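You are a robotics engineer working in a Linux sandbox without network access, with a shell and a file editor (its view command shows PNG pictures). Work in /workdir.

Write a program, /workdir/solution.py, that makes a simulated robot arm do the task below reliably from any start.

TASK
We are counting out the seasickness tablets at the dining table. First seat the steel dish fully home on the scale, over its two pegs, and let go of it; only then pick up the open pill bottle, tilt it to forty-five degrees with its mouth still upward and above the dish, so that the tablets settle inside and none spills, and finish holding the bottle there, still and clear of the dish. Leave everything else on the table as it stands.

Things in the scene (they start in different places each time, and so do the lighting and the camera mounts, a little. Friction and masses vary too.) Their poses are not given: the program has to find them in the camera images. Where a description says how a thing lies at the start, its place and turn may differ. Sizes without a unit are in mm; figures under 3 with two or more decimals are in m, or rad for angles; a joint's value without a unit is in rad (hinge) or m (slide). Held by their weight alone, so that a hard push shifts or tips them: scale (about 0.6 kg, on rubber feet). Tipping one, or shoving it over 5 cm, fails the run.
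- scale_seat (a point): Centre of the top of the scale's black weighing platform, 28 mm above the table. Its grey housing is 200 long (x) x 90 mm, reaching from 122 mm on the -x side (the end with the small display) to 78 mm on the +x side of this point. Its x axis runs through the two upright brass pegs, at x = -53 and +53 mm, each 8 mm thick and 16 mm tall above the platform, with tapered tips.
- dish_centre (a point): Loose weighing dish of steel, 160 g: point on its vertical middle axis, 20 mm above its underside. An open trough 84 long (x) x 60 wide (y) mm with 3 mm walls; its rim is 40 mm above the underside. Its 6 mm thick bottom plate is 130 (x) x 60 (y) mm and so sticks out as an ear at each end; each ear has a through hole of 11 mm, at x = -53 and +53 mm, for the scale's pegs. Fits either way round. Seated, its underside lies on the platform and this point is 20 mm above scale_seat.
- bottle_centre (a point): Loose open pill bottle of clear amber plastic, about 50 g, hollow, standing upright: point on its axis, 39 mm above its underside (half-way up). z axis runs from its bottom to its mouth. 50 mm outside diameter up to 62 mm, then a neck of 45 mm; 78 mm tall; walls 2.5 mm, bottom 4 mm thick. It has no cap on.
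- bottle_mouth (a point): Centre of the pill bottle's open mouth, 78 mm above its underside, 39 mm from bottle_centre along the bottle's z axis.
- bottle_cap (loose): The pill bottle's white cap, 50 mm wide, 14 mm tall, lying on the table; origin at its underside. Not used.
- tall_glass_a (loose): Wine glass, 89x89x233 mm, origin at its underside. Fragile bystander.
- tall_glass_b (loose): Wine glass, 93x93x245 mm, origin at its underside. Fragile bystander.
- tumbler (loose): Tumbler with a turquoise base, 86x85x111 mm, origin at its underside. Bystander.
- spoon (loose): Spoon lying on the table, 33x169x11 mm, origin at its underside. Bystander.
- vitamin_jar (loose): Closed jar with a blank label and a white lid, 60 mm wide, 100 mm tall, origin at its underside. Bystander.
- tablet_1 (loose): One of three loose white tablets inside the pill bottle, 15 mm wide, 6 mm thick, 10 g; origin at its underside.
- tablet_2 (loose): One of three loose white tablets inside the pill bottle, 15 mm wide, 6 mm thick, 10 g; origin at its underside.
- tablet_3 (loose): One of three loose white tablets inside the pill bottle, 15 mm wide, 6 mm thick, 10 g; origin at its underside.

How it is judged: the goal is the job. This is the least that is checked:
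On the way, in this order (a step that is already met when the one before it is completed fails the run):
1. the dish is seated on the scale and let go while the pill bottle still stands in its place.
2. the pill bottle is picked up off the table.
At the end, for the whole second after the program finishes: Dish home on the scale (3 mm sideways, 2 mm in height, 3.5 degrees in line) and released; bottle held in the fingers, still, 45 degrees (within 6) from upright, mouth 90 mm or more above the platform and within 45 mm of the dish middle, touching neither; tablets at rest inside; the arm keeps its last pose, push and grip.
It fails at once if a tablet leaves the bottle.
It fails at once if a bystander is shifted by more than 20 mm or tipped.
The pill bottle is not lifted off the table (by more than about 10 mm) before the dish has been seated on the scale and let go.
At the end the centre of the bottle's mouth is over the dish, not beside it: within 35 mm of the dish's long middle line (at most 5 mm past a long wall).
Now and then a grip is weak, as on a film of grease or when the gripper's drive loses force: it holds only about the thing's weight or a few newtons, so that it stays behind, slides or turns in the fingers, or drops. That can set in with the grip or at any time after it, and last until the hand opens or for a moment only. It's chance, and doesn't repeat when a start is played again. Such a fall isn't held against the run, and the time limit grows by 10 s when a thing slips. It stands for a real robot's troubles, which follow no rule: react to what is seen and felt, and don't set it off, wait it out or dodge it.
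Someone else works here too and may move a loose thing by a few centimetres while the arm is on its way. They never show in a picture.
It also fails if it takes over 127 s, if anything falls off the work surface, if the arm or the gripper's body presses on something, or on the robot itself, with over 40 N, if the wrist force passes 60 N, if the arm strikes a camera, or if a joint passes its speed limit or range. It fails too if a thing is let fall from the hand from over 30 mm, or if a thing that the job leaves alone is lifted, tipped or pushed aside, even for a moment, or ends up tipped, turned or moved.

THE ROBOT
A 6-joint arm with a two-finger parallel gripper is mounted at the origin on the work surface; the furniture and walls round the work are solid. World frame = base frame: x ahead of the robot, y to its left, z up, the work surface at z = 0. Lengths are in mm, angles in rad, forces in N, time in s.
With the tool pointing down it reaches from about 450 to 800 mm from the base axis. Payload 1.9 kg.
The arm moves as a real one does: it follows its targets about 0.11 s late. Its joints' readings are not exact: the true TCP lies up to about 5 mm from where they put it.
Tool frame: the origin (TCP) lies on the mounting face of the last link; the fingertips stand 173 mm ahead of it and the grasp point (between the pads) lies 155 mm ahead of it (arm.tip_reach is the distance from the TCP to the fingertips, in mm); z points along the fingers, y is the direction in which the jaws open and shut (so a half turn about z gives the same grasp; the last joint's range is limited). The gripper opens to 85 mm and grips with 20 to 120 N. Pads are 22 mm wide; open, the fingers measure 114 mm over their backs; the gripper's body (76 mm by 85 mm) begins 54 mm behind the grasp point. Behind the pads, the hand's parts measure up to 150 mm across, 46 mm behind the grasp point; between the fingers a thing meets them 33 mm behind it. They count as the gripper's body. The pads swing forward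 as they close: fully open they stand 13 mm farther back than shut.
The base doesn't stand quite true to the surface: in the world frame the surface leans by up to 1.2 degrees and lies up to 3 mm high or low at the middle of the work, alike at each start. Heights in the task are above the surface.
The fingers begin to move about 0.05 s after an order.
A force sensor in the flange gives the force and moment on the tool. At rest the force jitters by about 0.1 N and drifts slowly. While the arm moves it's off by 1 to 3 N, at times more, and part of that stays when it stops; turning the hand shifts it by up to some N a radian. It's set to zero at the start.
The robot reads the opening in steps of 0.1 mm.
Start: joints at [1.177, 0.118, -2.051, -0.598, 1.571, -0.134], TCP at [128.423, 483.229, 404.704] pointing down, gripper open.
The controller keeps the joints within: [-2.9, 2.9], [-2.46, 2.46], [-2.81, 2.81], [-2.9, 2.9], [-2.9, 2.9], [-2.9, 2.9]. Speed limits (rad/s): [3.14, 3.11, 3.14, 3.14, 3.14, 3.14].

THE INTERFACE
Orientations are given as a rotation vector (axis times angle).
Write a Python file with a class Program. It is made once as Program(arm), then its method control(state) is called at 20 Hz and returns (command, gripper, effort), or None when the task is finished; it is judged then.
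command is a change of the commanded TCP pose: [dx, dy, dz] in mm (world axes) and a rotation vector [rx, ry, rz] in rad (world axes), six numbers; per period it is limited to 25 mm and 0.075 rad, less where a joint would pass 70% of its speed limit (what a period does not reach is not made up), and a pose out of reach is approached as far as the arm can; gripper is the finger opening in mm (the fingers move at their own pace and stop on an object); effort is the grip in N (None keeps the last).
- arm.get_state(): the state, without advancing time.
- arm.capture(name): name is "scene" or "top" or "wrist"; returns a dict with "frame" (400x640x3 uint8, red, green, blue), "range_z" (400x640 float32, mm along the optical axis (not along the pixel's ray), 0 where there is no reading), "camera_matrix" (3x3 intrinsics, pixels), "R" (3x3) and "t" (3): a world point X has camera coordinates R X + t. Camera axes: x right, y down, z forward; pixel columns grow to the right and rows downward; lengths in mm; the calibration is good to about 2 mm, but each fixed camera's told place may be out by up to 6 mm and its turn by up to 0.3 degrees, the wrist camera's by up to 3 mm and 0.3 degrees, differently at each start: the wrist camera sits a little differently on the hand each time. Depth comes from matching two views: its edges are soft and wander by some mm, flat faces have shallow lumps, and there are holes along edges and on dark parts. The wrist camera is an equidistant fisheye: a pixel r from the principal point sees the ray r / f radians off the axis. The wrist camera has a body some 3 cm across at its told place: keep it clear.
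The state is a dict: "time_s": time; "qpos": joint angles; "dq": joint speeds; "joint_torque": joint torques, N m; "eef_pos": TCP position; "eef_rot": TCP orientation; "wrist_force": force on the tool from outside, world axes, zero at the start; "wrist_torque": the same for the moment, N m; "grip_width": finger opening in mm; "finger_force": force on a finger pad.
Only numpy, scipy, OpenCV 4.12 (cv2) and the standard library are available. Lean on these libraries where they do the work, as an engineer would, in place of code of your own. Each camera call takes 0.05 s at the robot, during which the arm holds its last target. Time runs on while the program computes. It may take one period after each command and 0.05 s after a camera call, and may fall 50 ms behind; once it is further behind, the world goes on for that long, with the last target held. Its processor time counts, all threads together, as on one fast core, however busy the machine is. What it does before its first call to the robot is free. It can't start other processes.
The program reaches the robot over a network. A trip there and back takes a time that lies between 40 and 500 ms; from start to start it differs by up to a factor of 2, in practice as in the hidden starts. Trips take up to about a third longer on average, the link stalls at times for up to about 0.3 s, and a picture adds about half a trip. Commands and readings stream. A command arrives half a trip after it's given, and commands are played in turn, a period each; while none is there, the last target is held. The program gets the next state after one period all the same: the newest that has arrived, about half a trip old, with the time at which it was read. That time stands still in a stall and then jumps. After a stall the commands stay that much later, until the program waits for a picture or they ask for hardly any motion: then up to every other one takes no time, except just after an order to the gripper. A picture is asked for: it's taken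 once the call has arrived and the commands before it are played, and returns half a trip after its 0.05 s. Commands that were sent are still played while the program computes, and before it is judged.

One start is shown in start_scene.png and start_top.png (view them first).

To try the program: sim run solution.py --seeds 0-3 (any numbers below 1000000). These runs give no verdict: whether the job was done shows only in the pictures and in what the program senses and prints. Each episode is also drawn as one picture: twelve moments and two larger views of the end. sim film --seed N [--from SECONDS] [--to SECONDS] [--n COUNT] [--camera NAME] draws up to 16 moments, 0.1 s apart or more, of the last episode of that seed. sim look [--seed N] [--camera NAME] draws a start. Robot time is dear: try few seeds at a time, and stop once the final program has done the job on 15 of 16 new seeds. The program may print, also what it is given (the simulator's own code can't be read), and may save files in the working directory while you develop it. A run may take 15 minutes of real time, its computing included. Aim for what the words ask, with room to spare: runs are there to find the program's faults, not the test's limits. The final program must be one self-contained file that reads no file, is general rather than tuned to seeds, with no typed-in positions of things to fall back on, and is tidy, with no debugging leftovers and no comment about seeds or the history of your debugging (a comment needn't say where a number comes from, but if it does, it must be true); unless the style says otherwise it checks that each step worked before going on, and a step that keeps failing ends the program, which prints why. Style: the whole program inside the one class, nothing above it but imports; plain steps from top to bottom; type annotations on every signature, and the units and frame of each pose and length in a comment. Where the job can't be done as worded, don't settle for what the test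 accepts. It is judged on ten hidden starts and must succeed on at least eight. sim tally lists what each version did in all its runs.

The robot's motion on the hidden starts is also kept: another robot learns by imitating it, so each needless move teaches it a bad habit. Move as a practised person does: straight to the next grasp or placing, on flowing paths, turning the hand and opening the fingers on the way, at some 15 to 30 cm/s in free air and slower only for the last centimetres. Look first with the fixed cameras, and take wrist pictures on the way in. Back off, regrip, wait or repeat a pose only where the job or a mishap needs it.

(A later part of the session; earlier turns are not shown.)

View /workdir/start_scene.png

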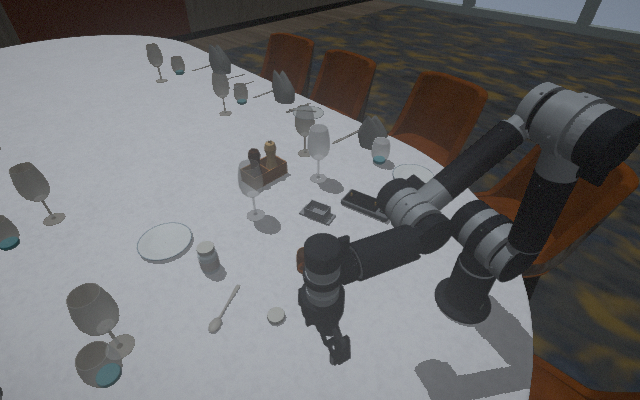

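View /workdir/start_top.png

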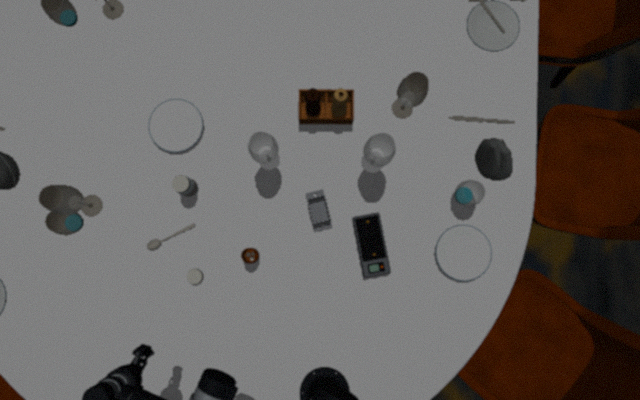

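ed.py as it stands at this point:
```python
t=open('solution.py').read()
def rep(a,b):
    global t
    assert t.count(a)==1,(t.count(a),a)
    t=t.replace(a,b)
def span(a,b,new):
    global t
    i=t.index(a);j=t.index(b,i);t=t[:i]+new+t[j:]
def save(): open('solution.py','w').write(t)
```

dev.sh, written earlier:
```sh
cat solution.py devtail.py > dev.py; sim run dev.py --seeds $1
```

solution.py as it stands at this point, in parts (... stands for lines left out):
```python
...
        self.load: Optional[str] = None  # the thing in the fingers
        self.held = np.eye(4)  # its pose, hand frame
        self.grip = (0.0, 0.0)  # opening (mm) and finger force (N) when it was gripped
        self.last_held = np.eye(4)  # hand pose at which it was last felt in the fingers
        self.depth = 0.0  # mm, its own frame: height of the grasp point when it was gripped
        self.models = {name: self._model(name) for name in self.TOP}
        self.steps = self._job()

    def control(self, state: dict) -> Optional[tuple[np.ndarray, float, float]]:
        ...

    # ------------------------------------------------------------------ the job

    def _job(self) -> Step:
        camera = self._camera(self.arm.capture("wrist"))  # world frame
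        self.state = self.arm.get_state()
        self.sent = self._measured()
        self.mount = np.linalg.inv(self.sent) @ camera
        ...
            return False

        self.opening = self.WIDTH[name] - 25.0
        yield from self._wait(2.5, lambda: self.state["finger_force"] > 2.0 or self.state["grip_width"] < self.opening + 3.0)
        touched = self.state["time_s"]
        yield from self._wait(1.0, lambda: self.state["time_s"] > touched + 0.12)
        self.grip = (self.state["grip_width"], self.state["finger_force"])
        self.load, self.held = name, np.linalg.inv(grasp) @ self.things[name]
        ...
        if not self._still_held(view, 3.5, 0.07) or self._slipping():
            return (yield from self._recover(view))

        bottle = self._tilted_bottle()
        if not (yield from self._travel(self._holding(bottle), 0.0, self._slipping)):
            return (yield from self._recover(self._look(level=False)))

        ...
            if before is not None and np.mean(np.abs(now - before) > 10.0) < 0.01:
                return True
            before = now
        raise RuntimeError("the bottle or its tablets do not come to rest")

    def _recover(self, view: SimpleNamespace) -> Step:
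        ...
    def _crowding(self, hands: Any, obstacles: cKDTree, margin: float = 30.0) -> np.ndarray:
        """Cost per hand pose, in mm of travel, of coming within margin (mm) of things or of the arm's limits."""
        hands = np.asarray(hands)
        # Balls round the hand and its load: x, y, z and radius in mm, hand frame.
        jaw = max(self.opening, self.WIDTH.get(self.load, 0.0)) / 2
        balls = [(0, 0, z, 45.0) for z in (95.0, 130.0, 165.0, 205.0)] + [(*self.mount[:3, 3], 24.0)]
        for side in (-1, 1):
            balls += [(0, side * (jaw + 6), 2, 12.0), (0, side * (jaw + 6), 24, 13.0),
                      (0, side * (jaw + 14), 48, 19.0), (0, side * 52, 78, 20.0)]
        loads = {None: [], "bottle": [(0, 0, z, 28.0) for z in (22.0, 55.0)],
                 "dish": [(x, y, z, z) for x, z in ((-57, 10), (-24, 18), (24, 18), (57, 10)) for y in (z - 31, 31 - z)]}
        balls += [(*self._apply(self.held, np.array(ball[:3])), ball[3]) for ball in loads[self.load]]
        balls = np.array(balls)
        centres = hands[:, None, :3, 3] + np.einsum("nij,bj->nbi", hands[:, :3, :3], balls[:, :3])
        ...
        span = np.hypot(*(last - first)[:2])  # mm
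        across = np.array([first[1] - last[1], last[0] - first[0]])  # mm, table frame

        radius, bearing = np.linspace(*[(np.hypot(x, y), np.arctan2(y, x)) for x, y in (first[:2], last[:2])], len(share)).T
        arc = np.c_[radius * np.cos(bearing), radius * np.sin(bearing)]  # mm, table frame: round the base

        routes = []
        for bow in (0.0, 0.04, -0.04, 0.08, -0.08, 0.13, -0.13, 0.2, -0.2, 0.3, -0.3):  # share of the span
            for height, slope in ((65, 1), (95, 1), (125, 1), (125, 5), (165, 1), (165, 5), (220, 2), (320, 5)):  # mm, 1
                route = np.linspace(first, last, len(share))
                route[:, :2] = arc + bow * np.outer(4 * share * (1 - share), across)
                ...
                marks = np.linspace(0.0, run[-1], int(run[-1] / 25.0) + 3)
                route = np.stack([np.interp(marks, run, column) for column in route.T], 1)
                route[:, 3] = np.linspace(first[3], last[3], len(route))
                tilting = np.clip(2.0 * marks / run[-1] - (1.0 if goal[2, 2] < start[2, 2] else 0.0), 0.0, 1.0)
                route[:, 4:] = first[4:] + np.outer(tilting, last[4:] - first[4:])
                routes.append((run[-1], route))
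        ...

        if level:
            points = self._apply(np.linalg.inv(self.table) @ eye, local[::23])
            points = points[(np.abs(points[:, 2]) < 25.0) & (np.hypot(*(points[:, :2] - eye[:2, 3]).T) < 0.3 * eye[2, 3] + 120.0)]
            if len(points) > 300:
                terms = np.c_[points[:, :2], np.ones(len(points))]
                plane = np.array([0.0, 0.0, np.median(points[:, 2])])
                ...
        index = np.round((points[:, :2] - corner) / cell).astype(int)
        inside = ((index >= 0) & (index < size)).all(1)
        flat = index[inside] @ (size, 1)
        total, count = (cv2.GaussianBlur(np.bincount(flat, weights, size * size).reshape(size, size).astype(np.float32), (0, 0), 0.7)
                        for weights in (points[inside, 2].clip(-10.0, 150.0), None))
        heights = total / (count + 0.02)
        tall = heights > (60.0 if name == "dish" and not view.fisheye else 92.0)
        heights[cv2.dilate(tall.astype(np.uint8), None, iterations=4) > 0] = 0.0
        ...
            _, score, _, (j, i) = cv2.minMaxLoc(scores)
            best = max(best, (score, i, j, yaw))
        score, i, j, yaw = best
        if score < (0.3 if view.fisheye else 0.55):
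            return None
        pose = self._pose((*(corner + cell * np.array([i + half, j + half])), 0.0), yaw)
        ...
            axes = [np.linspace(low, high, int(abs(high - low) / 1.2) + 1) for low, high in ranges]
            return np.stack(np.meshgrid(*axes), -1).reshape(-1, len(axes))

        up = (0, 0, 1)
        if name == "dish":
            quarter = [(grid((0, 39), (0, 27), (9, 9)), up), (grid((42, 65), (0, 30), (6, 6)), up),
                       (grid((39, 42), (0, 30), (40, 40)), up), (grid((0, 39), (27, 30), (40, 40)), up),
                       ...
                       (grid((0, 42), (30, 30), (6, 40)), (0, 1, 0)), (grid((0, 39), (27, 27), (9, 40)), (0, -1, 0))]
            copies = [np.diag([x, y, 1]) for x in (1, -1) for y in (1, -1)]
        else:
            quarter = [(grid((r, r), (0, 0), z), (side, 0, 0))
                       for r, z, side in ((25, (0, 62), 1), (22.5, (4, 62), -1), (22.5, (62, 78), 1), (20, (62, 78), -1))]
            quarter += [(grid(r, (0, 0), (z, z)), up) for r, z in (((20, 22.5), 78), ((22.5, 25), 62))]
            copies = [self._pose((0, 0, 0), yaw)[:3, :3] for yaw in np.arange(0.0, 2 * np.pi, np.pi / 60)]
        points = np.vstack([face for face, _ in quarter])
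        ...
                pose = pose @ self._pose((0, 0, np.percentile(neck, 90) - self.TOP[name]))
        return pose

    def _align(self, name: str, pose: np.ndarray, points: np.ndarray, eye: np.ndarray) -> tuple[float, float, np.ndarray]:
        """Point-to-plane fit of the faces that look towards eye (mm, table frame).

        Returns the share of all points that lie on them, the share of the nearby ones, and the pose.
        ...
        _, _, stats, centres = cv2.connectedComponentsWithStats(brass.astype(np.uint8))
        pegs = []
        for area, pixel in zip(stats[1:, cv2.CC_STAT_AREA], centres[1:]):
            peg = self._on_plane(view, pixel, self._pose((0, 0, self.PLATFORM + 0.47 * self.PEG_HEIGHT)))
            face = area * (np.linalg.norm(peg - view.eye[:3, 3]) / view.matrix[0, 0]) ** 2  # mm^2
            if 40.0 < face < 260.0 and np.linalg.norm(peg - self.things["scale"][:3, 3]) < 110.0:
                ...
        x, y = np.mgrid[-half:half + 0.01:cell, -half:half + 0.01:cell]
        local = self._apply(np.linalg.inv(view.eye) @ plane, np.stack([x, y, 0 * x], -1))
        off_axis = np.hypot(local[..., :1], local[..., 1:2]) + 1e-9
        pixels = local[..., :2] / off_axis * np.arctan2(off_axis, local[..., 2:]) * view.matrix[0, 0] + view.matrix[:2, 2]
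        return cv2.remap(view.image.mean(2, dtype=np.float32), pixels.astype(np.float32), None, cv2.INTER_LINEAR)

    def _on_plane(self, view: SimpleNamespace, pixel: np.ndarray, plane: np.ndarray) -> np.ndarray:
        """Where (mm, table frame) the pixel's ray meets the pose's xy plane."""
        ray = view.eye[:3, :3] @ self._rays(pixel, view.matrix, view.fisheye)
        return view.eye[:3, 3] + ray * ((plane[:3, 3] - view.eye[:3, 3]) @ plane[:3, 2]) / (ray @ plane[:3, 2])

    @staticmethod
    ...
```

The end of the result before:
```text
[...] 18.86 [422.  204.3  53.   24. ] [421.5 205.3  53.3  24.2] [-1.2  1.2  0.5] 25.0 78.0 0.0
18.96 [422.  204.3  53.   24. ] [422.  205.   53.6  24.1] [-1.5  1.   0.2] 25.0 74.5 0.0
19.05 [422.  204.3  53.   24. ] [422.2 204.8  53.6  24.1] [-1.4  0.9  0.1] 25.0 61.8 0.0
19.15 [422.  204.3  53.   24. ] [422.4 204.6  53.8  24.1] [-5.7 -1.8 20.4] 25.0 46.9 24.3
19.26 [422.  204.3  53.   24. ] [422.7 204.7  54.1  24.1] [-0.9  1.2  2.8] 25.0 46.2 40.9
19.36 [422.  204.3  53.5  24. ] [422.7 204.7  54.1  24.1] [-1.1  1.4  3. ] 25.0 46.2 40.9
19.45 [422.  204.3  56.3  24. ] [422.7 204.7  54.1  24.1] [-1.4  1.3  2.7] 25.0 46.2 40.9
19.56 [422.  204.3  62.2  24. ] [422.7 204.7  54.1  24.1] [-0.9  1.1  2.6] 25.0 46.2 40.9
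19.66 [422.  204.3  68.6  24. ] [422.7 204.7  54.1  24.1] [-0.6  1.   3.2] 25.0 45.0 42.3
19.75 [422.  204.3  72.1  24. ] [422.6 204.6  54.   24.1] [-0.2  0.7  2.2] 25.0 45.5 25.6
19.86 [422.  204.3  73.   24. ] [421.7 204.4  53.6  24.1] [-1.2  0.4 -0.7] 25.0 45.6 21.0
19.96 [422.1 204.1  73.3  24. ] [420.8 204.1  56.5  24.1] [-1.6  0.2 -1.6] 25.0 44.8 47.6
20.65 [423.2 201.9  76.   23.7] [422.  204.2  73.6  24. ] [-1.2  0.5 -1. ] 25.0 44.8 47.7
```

```bash
cd /workdir; python3 - <<'E'
from ed import *
span("        bottle = self._tilted_bottle()\n","        raise RuntimeError(\"the bottle or",'''        goal = self._tilted_bottle()
        before = None
        for _ in range(2 * self.TRIES):
            bottle = view.hand @ self.held
            if self._apart(bottle, goal)[0] > 8.0 or abs(np.arccos(bottle[2, 2]) - self.TILT) > 0.035:
                before = None
                if (yield from self._travel(self._holding(goal), 0.0, self._slipping)):
                    yield from self._wait(0.3, self._slipping)  # the tablets slide to the low side
            else:
                now = self._bottle_floor(view)
                if before is not None and np.mean(np.abs(now - before) > 10.0) < 0.01:
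                    return True
                before = now
                yield from self._wait(0.1)

            view, height = self._look(level=False), self.held[2, 3]  # mm, hand frame
            in_place = self._still_held(view, 8.0, 0.15)
            creeping = before is not None and abs(self.held[2, 3] - height) > 0.8
            if not in_place or creeping or self._slipping():
                return (yield from self._recover(view))
''')
rep("np.arccos(bottle[2, 2])","np.arccos(min(bottle[2, 2], 1.0))")
rep("else 0.55)","else 0.62)")
rep('''        yield from self._wait(2.5, lambda: self.state["finger_force"] > 2.0 or self.state["grip_width"] < self.opening + 3.0)
''','''        yield from self._wait(2.5, lambda: self.state["finger_force"] > 2.0
                              or self.state["grip_width"] < self.opening + 3.0)
''')
rep('''        self.last_held = np.eye(4)  # hand pose at which it was last felt in the fingers
        self.depth = 0.0  # mm, its own frame: height of the grasp point when it was gripped
''','''        self.depth = 0.0  # mm, its own frame: height of the grasp point when it was gripped
        self.last_held = np.eye(4)  # hand pose at which it was last felt in the fingers
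''')
rep('''        loads = {None: [], "bottle": [(0, 0, z, 28.0) for z in (22.0, 55.0)],
                 "dish": [(x, y, z, z) for x, z in ((-57, 10), (-24, 18), (24, 18), (57, 10)) for y in (z - 31, 31 - z)]}
''','''        dish = [(x, y, r, r) for x, r in ((-57, 10), (-24, 18), (24, 18), (57, 10)) for y in (r - 31, 31 - r)]
        loads = {None: [], "dish": dish, "bottle": [(0, 0, z, 28.0) for z in (22.0, 55.0)]}  # mm, own frames
''')
rep("# Balls round the hand and its load: x, y","# Balls round the hand: x, y")
rep('''        radius, bearing = np.linspace(*[(np.hypot(x, y), np.arctan2(y, x)) for x, y in (first[:2], last[:2])], len(share)).T
''','''        ends = [(np.hypot(x, y), np.arctan2(y, x)) for x, y in (first[:2], last[:2])]
        radius, bearing = np.linspace(*ends, len(share)).T
''')
rep('''        routes = []
''','''        humps = ((65, 1), (95, 1), (125, 1), (125, 5), (165, 1), (165, 5), (220, 2), (320, 5))  # height (mm), slope

        routes = []
''')
rep("round the base\n\n","round the base\n")
rep("in ((65, 1), (95, 1), (125, 1), (125, 5), (165, 1), (165, 5), (220, 2), (320, 5)):  # mm, 1","in humps:")
rep('''                tilting = np.clip''','''                # The hand tilts in the second half of the way, or comes upright in the first.
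                tilting = np.clip''')
rep('''            points = points[(np.abs(points[:, 2]) < 25.0) & (np.hypot(*(points[:, :2] - eye[:2, 3]).T) < 0.3 * eye[2, 3] + 120.0)]
''','''            below = np.hypot(*(points[:, :2] - eye[:2, 3]).T) < 0.3 * eye[2, 3] + 120.0
            points = points[below & (np.abs(points[:, 2]) < 25.0)]
''')
rep('''        total, count = (cv2.GaussianBlur(np.bincount(flat, weights, size * size).reshape(size, size).astype(np.float32), (0, 0), 0.7)
                        for weights in (points[inside, 2].clip(-10.0, 150.0), None))
''','''        sums = [np.bincount(flat, weights, size * size) for weights in (points[inside, 2].clip(-10.0, 150.0), None)]
        total, count = (cv2.GaussianBlur(part.reshape(size, size).astype(np.float32), (0, 0), 0.7) for part in sums)
''')
rep('''            quarter = [(grid((r, r), (0, 0), z), (side, 0, 0))
                       for r, z, side in ((25, (0, 62), 1), (22.5, (4, 62), -1), (22.5, (62, 78), 1), (20, (62, 78), -1))]
''','''            walls = ((25, (0, 62), 1), (22.5, (4, 62), -1), (22.5, (62, 78), 1), (20, (62, 78), -1))
            quarter = [(grid((r, r), (0, 0), z), (side, 0, 0)) for r, z, side in walls]
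''')
import ed
ed.t=ed.t.replace("quarter","sector")
rep('''        up = (0, 0, 1)
''','''        # One sector is built from faces and then mirrored or turned into the whole.
        up = (0, 0, 1)
''')
rep('''    def _align(self, name: str, pose: np.ndarray, points: np.ndarray, eye: np.ndarray) -> tuple[float, float, np.ndarray]:''','''    def _align(self, name: str, pose: np.ndarray, points: np.ndarray,
               eye: np.ndarray) -> tuple[float, float, np.ndarray]:''')
rep('''        pixels = local[..., :2] / off_axis * np.arctan2(off_axis, local[..., 2:]) * view.matrix[0, 0] + view.matrix[:2, 2]
''','''        angles = local[..., :2] / off_axis * np.arctan2(off_axis, local[..., 2:])
        pixels = angles * view.matrix[0, 0] + view.matrix[:2, 2]
''')
rep('''    def _on_plane(self, view: SimpleNamespace, pixel: np.ndarray, plane: np.ndarray) -> np.ndarray:
        """Where (mm, table frame) the pixel's ray meets the pose's xy plane."""''','''    def _at_height(self, view: SimpleNamespace, pixel: np.ndarray, height: float) -> np.ndarray:
        """Where (mm, table frame) the pixel's ray reaches that height (mm) above the table."""''')
rep("ray * ((plane[:3, 3] - view.eye[:3, 3]) @ plane[:3, 2]) / (ray @ plane[:3, 2])","ray * (height - view.eye[2, 3]) / ray[2]")
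rep("self._on_plane(view, pixel, self._pose((0, 0, self.PLATFORM + 0.47 * self.PEG_HEIGHT)))","self._at_height(view, pixel, self.PLATFORM + 0.47 * self.PEG_HEIGHT)")
rep("""    def _job(self) -> Step:
""","""    def _job(self) -> Step:
        \"\"\"Look, seat the dish, present the bottle; a part that goes wrong is begun again.\"\"\"
""")
save()
E
awk 'length>120{print FILENAME": "FNR": "length}' solution.py; sed -n '335,$p' solution.py; sh dev.sh 21
```

```text
        x, y, _, yaw = self._coords(hand)[:4]
        return 45.0 * abs(yaw - self._coords(self._hand())[3]) + 90.0 * abs(yaw - np.arctan2(y, x))

    def _obstacles(self, *but: Optional[str]) -> cKDTree:
        """Points (mm, table frame) of everything on the table but the named things."""
        boxes = {"scale": (122.0, 45.0, (0.0,)), "dish": (42.0, 30.0, (10.0, 40.0)),
                 "bottle": (22.0, 22.0, (25.0, 50.0, 78.0))}  # mm, own frames: half sides, levels
        points = [self.clutter]
        for name, (length, width, levels) in boxes.items():
            if name not in but:
                grid = np.meshgrid(np.linspace(-length, length, 13), np.linspace(-width, width, 6), levels)
                points.append(self._apply(self.things[name], np.stack(grid, -1).reshape(-1, 3)))
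        return cKDTree(np.vstack(points))

    def _crowding(self, hands: Any, obstacles: cKDTree, margin: float = 30.0) -> np.ndarray:
        """Cost per hand pose, in mm of travel, of coming within margin (mm) of things or of the arm's limits."""
        hands = np.asarray(hands)
        # Balls round the hand: x, y, z and radius in mm, hand frame.
        jaw = max(self.opening, self.WIDTH.get(self.load, 0.0)) / 2
        balls = [(0, 0, z, 45.0) for z in (95.0, 130.0, 165.0, 205.0)] + [(*self.mount[:3, 3], 24.0)]
        for side in (-1, 1):
            balls += [(0, side * (jaw + 6), 2, 12.0), (0, side * (jaw + 6), 24, 13.0),
                      (0, side * (jaw + 14), 48, 19.0), (0, side * 52, 78, 20.0)]
        dish = [(x, y, r, r) for x, r in ((-57, 10), (-24, 18), (24, 18), (57, 10)) for y in (r - 31, 31 - r)]
        loads = {None: [], "dish": dish, "bottle": [(0, 0, z, 28.0) for z in (22.0, 55.0)]}  # mm, own frames
        balls += [(*self._apply(self.held, np.array(ball[:3])), ball[3]) for ball in loads[self.load]]
        balls = np.array(balls)
        centres = hands[:, None, :3, 3] + np.einsum("nij,bj->nbi", hands[:, :3, :3], balls[:, :3])

        # The 214 mm wrist link runs back from joint 5, square to the hand, in the arm's upright plane.
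        wrist = centres[:, 3]
        bearing = np.arctan2(wrist[:, 1], wrist[:, 0]) - np.arcsin(67.0 / np.hypot(*wrist[:, :2].T).clip(100.0))
        link = np.cross(np.c_[-np.sin(bearing), np.cos(bearing), 0 * bearing], hands[:, :3, 2])
        link /= np.linalg.norm(link, axis=1, keepdims=True)
        along = wrist[:, None] - link[:, None] * np.array([70.0, 140.0, 214.0])[:, None]
        centres, radii = np.concatenate([centres, along], 1), np.r_[balls[:, 3], 45.0, 50.0, 60.0]

        distance = obstacles.query(centres, distance_upper_bound=60.0 + margin)[0]
        room = (distance - radii).min(1)  # mm
        reach = along[:, 2, 0] * np.cos(bearing) + along[:, 2, 1] * np.sin(bearing)  # mm, joint 4 from the base axis
        joint6 = np.abs(self._wrap(np.arctan2(hands[:, 1, 0], hands[:, 0, 0]) - bearing))
        return (1500.0 * ((margin - room).clip(0.0) / margin) ** 3 + 0.2 * (215.0 - reach).clip(0.0) ** 2
                + 0.2 * (reach - 580.0).clip(0.0) ** 2 + 1e6 * (joint6 > 2.82))

    # ------------------------------------------------------------------ moving

    def _travel(self, goal: np.ndarray, lift: float = 0.0, stop: Optional[Callable[[], bool]] = None) -> Step:
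        """Rise by lift (mm), then take the shortest roomy arc to the hand pose. False if stop() ended it early."""
        start = self._hand()
        if self.load is None:
            for name in self.TOP:  # fingers that stand round a thing leave it upwards
                x, y, z = self._apply(np.linalg.inv(self.things[name]), start[:3, 3])
                if np.hypot(x, y) < 30.0:
                    lift = max(lift, self.TOP[name] + 22.0 - z)
        start = self._raised(start, lift)
        first, last = self._coords(start), self._coords(goal)
        share = np.linspace(0.0, 1.0, 200)
        span = np.hypot(*(last - first)[:2])  # mm
        across = np.array([first[1] - last[1], last[0] - first[0]])  # mm, table frame

        ends = [(np.hypot(x, y), np.arctan2(y, x)) for x, y in (first[:2], last[:2])]
        radius, bearing = np.linspace(*ends, len(share)).T
        arc = np.c_[radius * np.cos(bearing), radius * np.sin(bearing)]  # mm, table frame: round the base
        humps = ((65, 1), (95, 1), (125, 1), (125, 5), (165, 1), (165, 5), (220, 2), (320, 5))  # height (mm), slope

        routes = []
        for bow in (0.0, 0.04, -0.04, 0.08, -0.08, 0.13, -0.13, 0.2, -0.2, 0.3, -0.3):  # share of the span
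            for height, slope in humps:
                route = np.linspace(first, last, len(share))
                route[:, :2] = arc + bow * np.outer(4 * share * (1 - share), across)
                ramp = np.minimum(first[2] + slope * span * share, last[2] + slope * span * (1 - share))
                route[:, 2] = np.maximum(route[:, 2], np.minimum(ramp, height))
                run = np.r_[0.0, np.cumsum(np.linalg.norm(np.diff(route[:, :3], axis=0), axis=1) + 1e-6)]  # mm
                marks = np.linspace(0.0, run[-1], int(run[-1] / 25.0) + 3)
                route = np.stack([np.interp(marks, run, column) for column in route.T], 1)
                route[:, 3] = np.linspace(first[3], last[3], len(route))
                # The hand tilts in the second half of the way, or comes upright in the first.
                tilting = np.clip(2.0 * marks / run[-1] - (1.0 if goal[2, 2] < start[2, 2] else 0.0), 0.0, 1.0)
                route[:, 4:] = first[4:] + np.outer(tilting, last[4:] - first[4:])
                routes.append((run[-1], route))

        obstacles, best, least = self._obstacles(self.load), [], np.inf
        for length, route in sorted(routes, key=lambda entry: entry[0]):
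            if length >= least:
                break
            poses = self._poses(route)
            cost = length + self._crowding(poses, obstacles).sum()
            if cost < least:
                best, least = poses, cost
        speed = self.CARRY if self.load else self.FAST
        legs = [(best[0], 0.6 * speed)] + [(pose, speed) for pose in best[1:]]
        if (yield from self._move(legs, stop)):
            return True
        yield from self._wait(0.25)  # the arm comes to rest
        return False

    def _move(self, legs: list[tuple[np.ndarray, float]], stop: Optional[Callable[[], bool]] = None) -> Step:
        """Flow through (hand pose, mm/s) legs with rounded corners. False if stop() ended it early."""
        knots = np.array([self._coords(self._hand())] + [self._coords(pose) for pose, _ in legs])
        change = np.diff(knots, axis=0)
        seconds = np.maximum(np.linalg.norm(change[:, :3], axis=1) / [speed for _, speed in legs],
                             np.linalg.norm(change[:, 3:], axis=1) / self.TURN)
        times = np.r_[0.0, np.cumsum(seconds + 1e-6)]
        window = np.hanning(11)[1:-1] / np.hanning(11).sum()
        ticks = np.arange(2 - len(window), np.ceil(times[-1] / self.PERIOD) + len(window)) * self.PERIOD
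        path = np.stack([np.convolve(np.interp(ticks, times, column), window, "valid") for column in knots.T], 1)
        for target in self.table @ self._poses(path):  # world frame
            if stop is not None and stop():
                return False
            old, new = self.sent @ self.TOOL, target @ self.TOOL
            self.sent = target
            yield np.r_[new[:3, 3] - old[:3, 3], Rotation.from_matrix(new[:3, :3] @ old[:3, :3].T).as_rotvec()]
        return True

    def _wait(self, seconds: float, until: Optional[Callable[[], bool]] = None) -> Step:
        """Hold still for that long, or until the condition is met (then True)."""
        for _ in range(round(seconds / self.PERIOD)):
            if until is not None and until():
                return True
            yield np.zeros(6)
        return False

    # ------------------------------------------------------------------ feeling

    def _bump(self, limit: float) -> Callable[[], bool]:
        """A test for the wrist force having changed by more than limit (N) from now."""
        rest = np.array(self.state["wrist_force"])
        return lambda: bool(np.linalg.norm(self.state["wrist_force"] - rest) > limit)

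    def _lost(self) -> bool:
        """Whether the fingers have closed further, because the load has left them."""
        return self.state["grip_width"] < self.grip[0] - 6.0

    def _slipping(self) -> bool:
        """Whether the load has left the fingers or their force has faded."""
        return self._lost() or self.state["finger_force"] < 0.75 * self.grip[1]

    # ------------------------------------------------------------------ seeing

    def _look(self, camera: str = "wrist", level: bool = True) -> SimpleNamespace:
        """Take a picture and, if level is set, refit the table frame to the table top in it."""
        shot = self.arm.capture(camera)
        self.state = self.arm.get_state()
        depth, matrix = shot["range_z"], shot["camera_matrix"]
        row, column = np.indices(depth.shape, dtype=np.float32)
        rays = self._rays(np.stack([column, row], -1), matrix, camera == "wrist")
        valid = depth > 0
        if camera == "wrist":  # drop the pixels that hang between a near and a far surface
            spread = cv2.dilate(depth, None) - cv2.erode(np.where(valid, depth, 1e4).astype(np.float32), None)
            valid &= spread < 14.0
        local = rays[valid] * depth[valid, None]  # mm, camera frame
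        eye = self._camera(shot)  # world frame

        if level:
            points = self._apply(np.linalg.inv(self.table) @ eye, local[::23])
            below = np.hypot(*(points[:, :2] - eye[:2, 3]).T) < 0.3 * eye[2, 3] + 120.0
            points = points[below & (np.abs(points[:, 2]) < 25.0)]
            if len(points) > 300:
                terms = np.c_[points[:, :2], np.ones(len(points))]
                plane = np.array([0.0, 0.0, np.median(points[:, 2])])
                for _ in range(10):
                    error = np.abs(points[:, 2] - terms @ plane)
                    near = error < 2.5 * np.median(error)
                    plane = np.linalg.lstsq(terms[near], points[near, 2], rcond=None)[0]
                self.table = self.table @ self._pose((0, 0, plane[2]), 0.0, -plane[0], plane[1])

        eye = np.linalg.inv(self.table) @ eye
        return SimpleNamespace(image=shot["frame"], matrix=matrix, eye=eye, fisheye=camera == "wrist",
                               hand=eye @ np.linalg.inv(self.mount), points=self._apply(eye, local),
                               colours=shot["frame"][valid])

    def _survey(self, names: tuple[str, ...]) -> None:
        """Find the named things with the top camera and map everything else as clutter."""
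        view = self._look("top")
        x, y, z = view.points.T
        hand = self._hand()
        in_reach = (np.hypot(x, y) > 320.0) & (np.hypot(x, y) < 1000.0) & (z > -30.0) & (z < 300.0) & (x > 0.0)
        keep = in_reach & (np.arctan2(y, x) < np.arctan2(hand[1, 3], hand[0, 3]) - 0.3)  # leaves out the arm
        view.points, view.colours = view.points[keep], view.colours[keep]
        for name in names:
            found = self._search(view, name, np.array([500.0, 0.0]), 560.0)  # mm, table frame: the arm's reach
            if found is None:
                raise RuntimeError(f"the {name} cannot be found standing on the table")
            self.things[name] = found

        points = view.points[view.points[:, 2] > 16.0]
        for name, low, high in (("scale", (-135, -57), (135, 57)), ("dish", (-60, -48), (60, 48)),
                                ("bottle", (-42, -42), (42, 42))):  # mm, own frames
            local = self._apply(np.linalg.inv(self.things[name]), points)[:, :2]
            points = points[((local < low) | (local > high)).any(1) | (points[:, 2] > 95.0)]
        # The camera sees only tops; the sides of glasses and jars lie below them.
        points = np.vstack([points - (0, 0, drop) for drop in np.arange(0.0, 101.0, 20.0)])
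        self.clutter = np.unique(np.round(points[points[:, 2] > 10.0] / 6.0), axis=0) * 6.0

    def _search(self, view: SimpleNamespace, name: str, centre: np.ndarray, radius: float) -> Optional[np.ndarray]:
        """Rough pose of the thing within radius of centre (mm, table frame), from its shape in a height map."""
        cell, half = 3.0, {"scale": 40, "dish": 21, "bottle": 13}[name]  # mm, cells
        points = view.points
        if view.fisheye:
            local = self._apply(np.linalg.inv(view.hand), points)
            points = points[(local[:, 2] < -14.0) | (np.abs(local[:, 0]) > 30.0) | (np.abs(local[:, 1]) > 90.0)]
        size = 2 * (int(radius / cell) + half) + 1
        corner = centre - cell * (size // 2)
        index = np.round((points[:, :2] - corner) / cell).astype(int)
        inside = ((index >= 0) & (index < size)).all(1)
        flat = index[inside] @ (size, 1)
        sums = [np.bincount(flat, weights, size * size) for weights in (points[inside, 2].clip(-10.0, 150.0), None)]
        total, count = (cv2.GaussianBlur(part.reshape(size, size).astype(np.float32), (0, 0), 0.7) for part in sums)
        heights = total / (count + 0.02)
        tall = heights > (60.0 if name == "dish" and not view.fisheye else 92.0)
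        heights[cv2.dilate(tall.astype(np.uint8), None, iterations=4) > 0] = 0.0
        if name == "scale":  # only what is as high as the platform counts
            heights = self.PLATFORM * np.exp(-((heights - self.PLATFORM) / 12.0) ** 2)
        if name == "bottle":  # its cap is as round, but low
            heights = heights.clip(15.0)
        heights += np.indices((size, size)).sum(0) % 2  # a flat map would have no defined score

        a, b = np.mgrid[-half:half + 1, -half:half + 1] * cell
        best = (0.0, 0, 0, 0.0)
        for yaw in np.arange(-np.pi / 2, np.pi / 2, np.pi if name == "bottle" else np.pi / 36):
            x, y = np.abs(a * np.cos(yaw) + b * np.sin(yaw)), np.abs(b * np.cos(yaw) - a * np.sin(yaw))
            wall = np.maximum(x - 40.5, y - 28.5)
            shape = {"scale": (x < 100) & (y < 45), "dish": np.exp(-wall ** 2 / 30) + 0.3 * (wall < 0),
                     "bottle": np.exp(-(np.hypot(x, y) - 22) ** 2 / 30) + 0.15 * (np.hypot(x, y) < 22)}[name]
            scores = cv2.matchTemplate(heights, shape.astype(np.float32), cv2.TM_CCOEFF_NORMED)
            _, score, _, (j, i) = cv2.minMaxLoc(scores)
            best = max(best, (score, i, j, yaw))
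        score, i, j, yaw = best
        if score < (0.3 if view.fisheye else 0.62):
            return None
        pose = self._pose((*(corner + cell * np.array([i + half, j + half])), 0.0), yaw)

        if name == "scale":  # the seat lies 22 mm from the housing's middle, towards its dark end
            x, y, _ = self._apply(np.linalg.inv(pose), view.points).T
            ends = [view.colours[(np.abs(x - at) < 14.0) & (np.abs(y) < 28.0)].mean() for at in (72.0, -72.0)]
            pose = pose @ self._pose((22.0 if ends[0] < ends[1] else -22.0, 0, self.PLATFORM))
< truncated lines 237-243 >
...*axes), -1).reshape(-1, len(axes))

        # One sector is built from faces and then mirrored or turned into the whole.
        up = (0, 0, 1)
        if name == "dish":
            sector = [(grid((0, 39), (0, 27), (9, 9)), up), (grid((42, 65), (0, 30), (6, 6)), up),
                       (grid((39, 42), (0, 30), (40, 40)), up), (grid((0, 39), (27, 30), (40, 40)), up),
                       (grid((42, 42), (0, 30), (6, 40)), (1, 0, 0)), (grid((39, 39), (0, 27), (9, 40)), (-1, 0, 0)),
                       (grid((0, 42), (30, 30), (6, 40)), (0, 1, 0)), (grid((0, 39), (27, 27), (9, 40)), (0, -1, 0))]
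            copies = [np.diag([x, y, 1]) for x in (1, -1) for y in (1, -1)]
        else:
            walls = ((25, (0, 62), 1), (22.5, (4, 62), -1), (22.5, (62, 78), 1), (20, (62, 78), -1))
            sector = [(grid((r, r), (0, 0), z), (side, 0, 0)) for r, z, side in walls]
            sector += [(grid(r, (0, 0), (z, z)), up) for r, z in (((20, 22.5), 78), ((22.5, 25), 62))]
            copies = [self._pose((0, 0, 0), yaw)[:3, :3] for yaw in np.arange(0.0, 2 * np.pi, np.pi / 60)]
        points = np.vstack([face for face, _ in sector])
        normals = np.vstack([np.broadcast_to(normal, face.shape) for face, normal in sector])
        return np.vstack([points @ copy.T for copy in copies]), np.vstack([normals @ copy.T for copy in copies])

    def _fit(self, view: SimpleNamespace, name: str, guess: np.ndarray) -> Optional[np.ndarray]:
        """The thing's pose fitted to the wrist camera's points near the guess, or None if it is not there."""
        middle = self._apply(guess, np.array([0.0, 0.0, self.TOP[name] / 2]))
        points = view.points[view.points[:, 2] > 3.5]
        points = points[np.linalg.norm(points - middle, axis=1) < (85.0 if name == "dish" else 70.0)]
        x, y, z = self._apply(np.linalg.inv(view.hand), points).T
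        fingers = (np.abs(x) < 25.0) & (z > -22.0) & ((np.abs(y) > self.state["grip_width"] / 2 - 4.0) | (z > 33.0))
        points = points[~fingers]
        if len(points) < 150:
            return None
        sample = points[::len(points) // 900 + 1]

        # If the guess itself does not settle well, try it higher, lower and swung about the grasp point.
        pivot = self._pose((0, 0, self.GRASP[name]))
        fits = []
        for pitch in (0.0, 0.35, -0.35):
            for rise in (0.0, -12.0, -24.0, 22.0, 42.0):  # mm, own frame
                start = guess @ pivot @ self._pose((0, 0, rise), 0.0, pitch) @ np.linalg.inv(pivot)
                if not any(share > 0.3 and purity > 0.9 for share, purity, _ in fits):
                    fits.append(self._align(name, start, sample, view.eye[:3, 3]))
        share, purity, pose = self._align(name, max(fits, key=lambda fit: fit[0])[2], sample, view.eye[:3, 3])
        if share < 0.2 or purity < 0.7:
            return None

        if name == "bottle":  # its smooth side says little about its height; its rim does
            x, y, z = self._apply(np.linalg.inv(pose), points).T
            neck = z[(np.abs(np.hypot(x, y) - 21.25) < 1.6) & (z > 55.0) & (z < 95.0)]
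            if len(neck) > 100:
                pose = pose @ self._pose((0, 0, np.percentile(neck, 90) - self.TOP[name]))
        return pose

    def _align(self, name: str, pose: np.ndarray, points: np.ndarray,
               eye: np.ndarray) -> tuple[float, float, np.ndarray]:
        """Point-to-plane fit of the faces that look towards eye (mm, table frame).

        Returns the share of all points that lie on them, the share of the nearby ones, and the pose.
        """
        faces, normals = self.models[name]
        facing = ((self._apply(np.linalg.inv(pose), eye) - faces) * normals).sum(1) > 0.0
        faces, normals = faces[facing], normals[facing]
        tree = cKDTree(faces, balanced_tree=False)
        for reach in np.r_[np.geomspace(9.0, 1.5, 11), 1.5, 1.5]:  # mm
            local = self._apply(np.linalg.inv(pose), points)
            distance, nearest = tree.query(local, distance_upper_bound=max(3.0 * reach, 5.0))
            paired = np.isfinite(distance)
            local, normal, distance = local[paired], normals[nearest[paired]], distance[paired]
            error = ((local - faces[nearest[paired]]) * normal).sum(1)
            terms = np.c_[normal, np.cross(local, normal) / 50.0]
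            weighted = terms.T / (1.0 + (distance / reach) ** 2) ** 2
            step = np.linalg.solve(weighted @ terms + 0.5 * np.eye(6), weighted @ error)
            pose = pose @ self._pose(step[:3], *(step[:2:-1] / 50.0))
        on_faces = np.sum(distance < 1.7)
        return on_faces / len(points), on_faces / max(len(distance), 1), pose

    def _still_held(self, view: SimpleNamespace, slide: float, turn: float) -> bool:
        """Measure the load in the hand; True if it is between the pads and has slid and turned less (mm, rad)."""
        pose = None if self._lost() else self._fit(view, self.load, view.hand @ self.held)
        if pose is None:
            return False
        held = np.linalg.inv(view.hand) @ pose
        if self.load == "bottle":  # its turn about its own axis cannot be seen and does not matter
            held = held @ self._pose((0, 0, 0), np.arctan2(held[0, 1], held[0, 0]))
        x, _, z = np.linalg.inv(held)[:3, 3]  # mm: the grasp point in the load's frame
        if abs(x) > 40.0 or z > self.TOP[self.load] + 11.0:
            return False
        self.held = held
        return abs(z - self.depth) < slide and held[2, 2] > np.cos(turn)

    def _pegs(self, view: SimpleNamespace) -> list[np.ndarray]:
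        """Places (mm, table frame) of the brass spots of a peg's size and height near the scale."""
        red, green, blue = cv2.GaussianBlur(view.image.astype(np.float32), (0, 0), 0.7).transpose(2, 0, 1)
        brass = (green - blue > np.maximum(0.24 * green, 9.0)) & (red > green) & (red < 1.5 * green)
        _, _, stats, centres = cv2.connectedComponentsWithStats(brass.astype(np.uint8))
        pegs = []
        for area, pixel in zip(stats[1:, cv2.CC_STAT_AREA], centres[1:]):
            peg = self._at_height(view, pixel, self.PLATFORM + 0.47 * self.PEG_HEIGHT)
            face = area * (np.linalg.norm(peg - view.eye[:3, 3]) / view.matrix[0, 0]) ** 2  # mm^2
            if 40.0 < face < 260.0 and np.linalg.norm(peg - self.things["scale"][:3, 3]) < 110.0:
                around = view.points[np.hypot(*(view.points[:, :2] - peg[:2]).T) < 11.0, 2] - self.PLATFORM  # mm
                if np.sum((around > -4.0) & (around < self.PEG_HEIGHT + 4.0)) > 40:
                    pegs.append(np.r_[peg[:2], self.PLATFORM])
        return pegs

    def _sight_pegs(self, view: SimpleNamespace) -> bool:
        """Set the scale's pose from its two pegs. With only one in sight, shift it to that one."""
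        scale, pegs = self.things["scale"], self._pegs(view)
        pairs = [(abs(np.linalg.norm(front - back) - 2 * self.PEG_X), front, back)
                 for front in pegs for back in pegs if (front - back) @ scale[:3, 0] > 90.0]
        if pairs:
            misfit, front, back = min(pairs, key=lambda pair: pair[0])
            if misfit < 3.0:
                self.things["scale"] = self._pose((front + back) / 2, np.arctan2(*(front - back)[1::-1]))
                return True
        shifts = [peg - self._apply(scale, np.array([x, 0, 0])) for peg in pegs for x in (-self.PEG_X, self.PEG_X)]
        shift = min(shifts, key=np.linalg.norm, default=np.zeros(3))
        self.things["scale"] = self._raised(scale, 0.0, shift - 10.0 * scale[:3, 0])
        print("The pegs are not both in sight.")
        return False

    def _line_up(self, view: SimpleNamespace) -> bool:
        """Refine the scale's pose by its front peg and the dish's by its front hole. False if the peg is astray."""
        expected = self._apply(self.things["scale"], np.array([self.PEG_X, 0, 0]))
        shift = min((peg - expected for peg in self._pegs(view)), key=np.linalg.norm, default=None)
        if shift is None or np.linalg.norm(shift) > 5.0:
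            print("The front peg is not where it was seen.")
            return False
        self.things["scale"] = self._raised(self.things["scale"], 0.0, shift)

        # The black platform shows through the hole: look straight down on a 20 mm square round it.
        ear = view.hand @ self.held @ self._pose((self.PEG_X, 0, 3.0))
        patch = cv2.GaussianBlur(self._patch(view, ear, 10.0, 0.25), (0, 0), 1.0)
        x, y = np.mgrid[-10.0:10.01:0.25, -10.0:10.01:0.25]  # mm, dish frame, from the hole
        dark, steel = np.median(patch[np.hypot(x, y) < 3.0]), np.percentile(patch[np.hypot(x, y) > 8.0], 10)
        hole = (patch < dark + 0.35 * (steel - dark)) & (np.hypot(x, y) < 8.0)
        if steel > dark + 15.0 and 60.0 < hole.sum() * 0.25 ** 2 < 105.0:
            self.held = self.held @ self._pose((x[hole].mean(), y[hole].mean(), 0))
        return True

    def _bottle_floor(self, view: SimpleNamespace) -> np.ndarray:
        """Grey levels of the middle of the held bottle's floor, where the tablets show through."""
        floor = view.hand @ self.held @ self._pose((0, 0, 8.0))
        return cv2.GaussianBlur(self._patch(view, floor, 17.0, 1.0), (0, 0), 1.0)

    def _patch(self, view: SimpleNamespace, plane: np.ndarray, half: float, cell: float) -> np.ndarray:
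        """Grey levels in a wrist picture of a square (half side and cell in mm) in the pose's xy plane."""
        x, y = np.mgrid[-half:half + 0.01:cell, -half:half + 0.01:cell]
        local = self._apply(np.linalg.inv(view.eye) @ plane, np.stack([x, y, 0 * x], -1))
        off_axis = np.hypot(local[..., :1], local[..., 1:2]) + 1e-9
        angles = local[..., :2] / off_axis * np.arctan2(off_axis, local[..., 2:])
        pixels = angles * view.matrix[0, 0] + view.matrix[:2, 2]
        return cv2.remap(view.image.mean(2, dtype=np.float32), pixels.astype(np.float32), None, cv2.INTER_LINEAR)

    def _at_height(self, view: SimpleNamespace, pixel: np.ndarray, height: float) -> np.ndarray:
        """Where (mm, table frame) the pixel's ray reaches that height (mm) above the table."""
        ray = view.eye[:3, :3] @ self._rays(pixel, view.matrix, view.fisheye)
        return view.eye[:3, 3] + ray * (height - view.eye[2, 3]) / ray[2]

    @staticmethod
    def _rays(pixels: np.ndarray, matrix: np.ndarray, fisheye: bool) -> np.ndarray:
        """Rays, camera frame with z = 1, through (column, row) pixels."""
        flat = (pixels - matrix[:2, 2]) / matrix[0, 0]
        if fisheye:
            angle = np.hypot(flat[..., :1], flat[..., 1:]) + 1e-9
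            flat = flat * (np.tan(angle) / angle)
        return np.concatenate([flat, np.ones_like(flat[..., :1])], -1)

    # ------------------------------------------------------------------ poses

    def _hand(self) -> np.ndarray:
        """The commanded hand pose, table frame."""
        return np.linalg.inv(self.table) @ self.sent

    def _measured(self) -> np.ndarray:
        """The hand pose that the joints report, world frame."""
        tool = self._pose(self.state["eef_pos"])
        tool[:3, :3] = Rotation.from_rotvec(np.array(self.state["eef_rot"])).as_matrix()
        return tool @ np.linalg.inv(self.TOOL)

    @staticmethod
    def _camera(shot: dict) -> np.ndarray:
        """The camera's pose for a picture, world frame."""
        return np.linalg.inv(np.vstack([np.c_[shot["R"], shot["t"]], (0, 0, 0, 1)]))

    @staticmethod
    def _poses(coords: np.ndarray) -> np.ndarray:
        """Poses from rows of x, y, z (mm), yaw, pitch, roll (rad)."""
        poses = np.tile(np.eye(4), (len(coords), 1, 1))
        poses[:, :3, :3] = Rotation.from_euler("ZYX", coords[:, 3:]).as_matrix()
        poses[:, :3, 3] = coords[:, :3]
        return poses

    def _pose(self, place: Any, yaw: float = 0.0, pitch: float = 0.0, roll: float = 0.0) -> np.ndarray:
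        """The pose with that origin (mm) and turn (rad)."""
        return self._poses(np.array([[*place, yaw, pitch, roll]], dtype=float))[0]

    def _coords(self, pose: np.ndarray) -> np.ndarray:
        """x, y, z (mm), yaw, pitch, roll (rad); the yaw is wound so that joint 6 never passes its stop."""
        yaw, pitch, roll = Rotation.from_matrix(pose[:3, :3]).as_euler("ZYX")
        bearing = np.arctan2(pose[1, 3], pose[0, 3]) - 0.13  # joint 1, roughly
        return np.r_[pose[:3, 3], bearing + self._wrap(yaw - bearing), pitch, roll]

    @staticmethod
    def _raised(pose: np.ndarray, rise: float, shift: Any = (0.0, 0.0, 0.0)) -> np.ndarray:
        """The pose moved up by rise and along by shift (mm, table frame)."""
        pose = pose.copy()
        pose[:3, 3] += np.add(shift, (0.0, 0.0, rise))
        return pose

    @staticmethod
    def _apart(a: np.ndarray, b: np.ndarray) -> tuple[float, float]:
        """Distance (mm) and angle (rad) between two poses."""
        return np.linalg.norm(a[:3, 3] - b[:3, 3]), Rotation.from_matrix(a[:3, :3].T @ b[:3, :3]).magnitude()

    @staticmethod
    def _apply(pose: np.ndarray, points: np.ndarray) -> np.ndarray:
        """Points (mm) in the pose's own frame, moved to the frame that the pose is given in."""
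        return points @ pose[:3, :3].T + pose[:3, 3]

    @staticmethod
    def _wrap(angle: Any) -> Any:
        """The same angle between -pi and pi."""
        return (angle + np.pi) % (2 * np.pi) - np.pi
seed 21: ran (26.0 s, 0.78 s of it while the program computed)
  peaks (forces smoothed over 0.04 s; joint_speed as a share of its limit): {'wrist_N': 8.26, 'joint_speed': 0.63}
  printed:
    /workdir/runs/17992151379_2083
      0.9 survey {'scale': '682.7 -208.5 28.0 -20.0 0.0 0.0', 'dish': '455.0 -87.0 0.0 -45.0 0.0 0.0', 'bottle': '440.0 186.0 0.0 -90.0 0.0 0.0'}
      4.1   moved to 455.0 -87.0 68.0 -45.0 0.0 0.0 zmax 234 room 99 
      4.6 fit dish 451.0 -96.6 -0.1 -43.9 0.1 0.1  2 [0.98 0.98]
      8.3   moved to 611.7 -315.7 134.0 -20.0 0.0 0.0 zmax 134 room 31 
      8.8 fit dish -0.5 -1.1 -21.9 0.0 -0.0 0.0 (in hand) 2 [0.98 0.99]
     10.7 fit dish -0.5 -0.9 -21.9 -0.1 -0.0 -0.0 (in hand) 2 [0.87 0.99]
     10.7 lineup peg [1.47 0.5 ] hole [0.09 0.13] scale 679.6 -216.1 28.0 -18.1 0.0 0.0
     13.1   moved to 680.2 -215.5 49.4 -18.1 0.0 0.0 zmax 75 room 17 
     13.3 release: z 28.8 F [-0.1 -1.8 -1.6] grip [59.5 44.3]
     14.4 fit dish 680.2 -216.3 28.2 -18.2 -0.0 -0.0  2 [0.76 0.98]
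     17.0   moved to 440.0 186.0 106.0 11.9 0.0 0.0 zmax 125 room 17 
     17.6 fit bottle 441.2 174.5 0.0 -91.7 0.1 0.1  2 [0.91 0.97]
     20.6 fit bottle -0.7 -0.8 -54.6 0.1 -0.0 0.2 (in hand) 2 [0.98 0.99]
     23.1   moved to 679.3 -199.1 147.1 5.3 0.0 44.8 zmax 147 room 30 
     23.9 fit bottle -0.7 -0.9 -54.6 0.4 -0.0 0.1 (in hand) 2 [0.81 1.  ]
     24.5 fit bottle -0.7 -0.9 -54.7 0.6 -0.0 0.1 (in hand) 2 [0.8  0.98]
    Done: the dish is seated and the bottle is held tilted above it.
seed 21 drawn, picture: /workdir/pics/film_23_21.png
1 run
```

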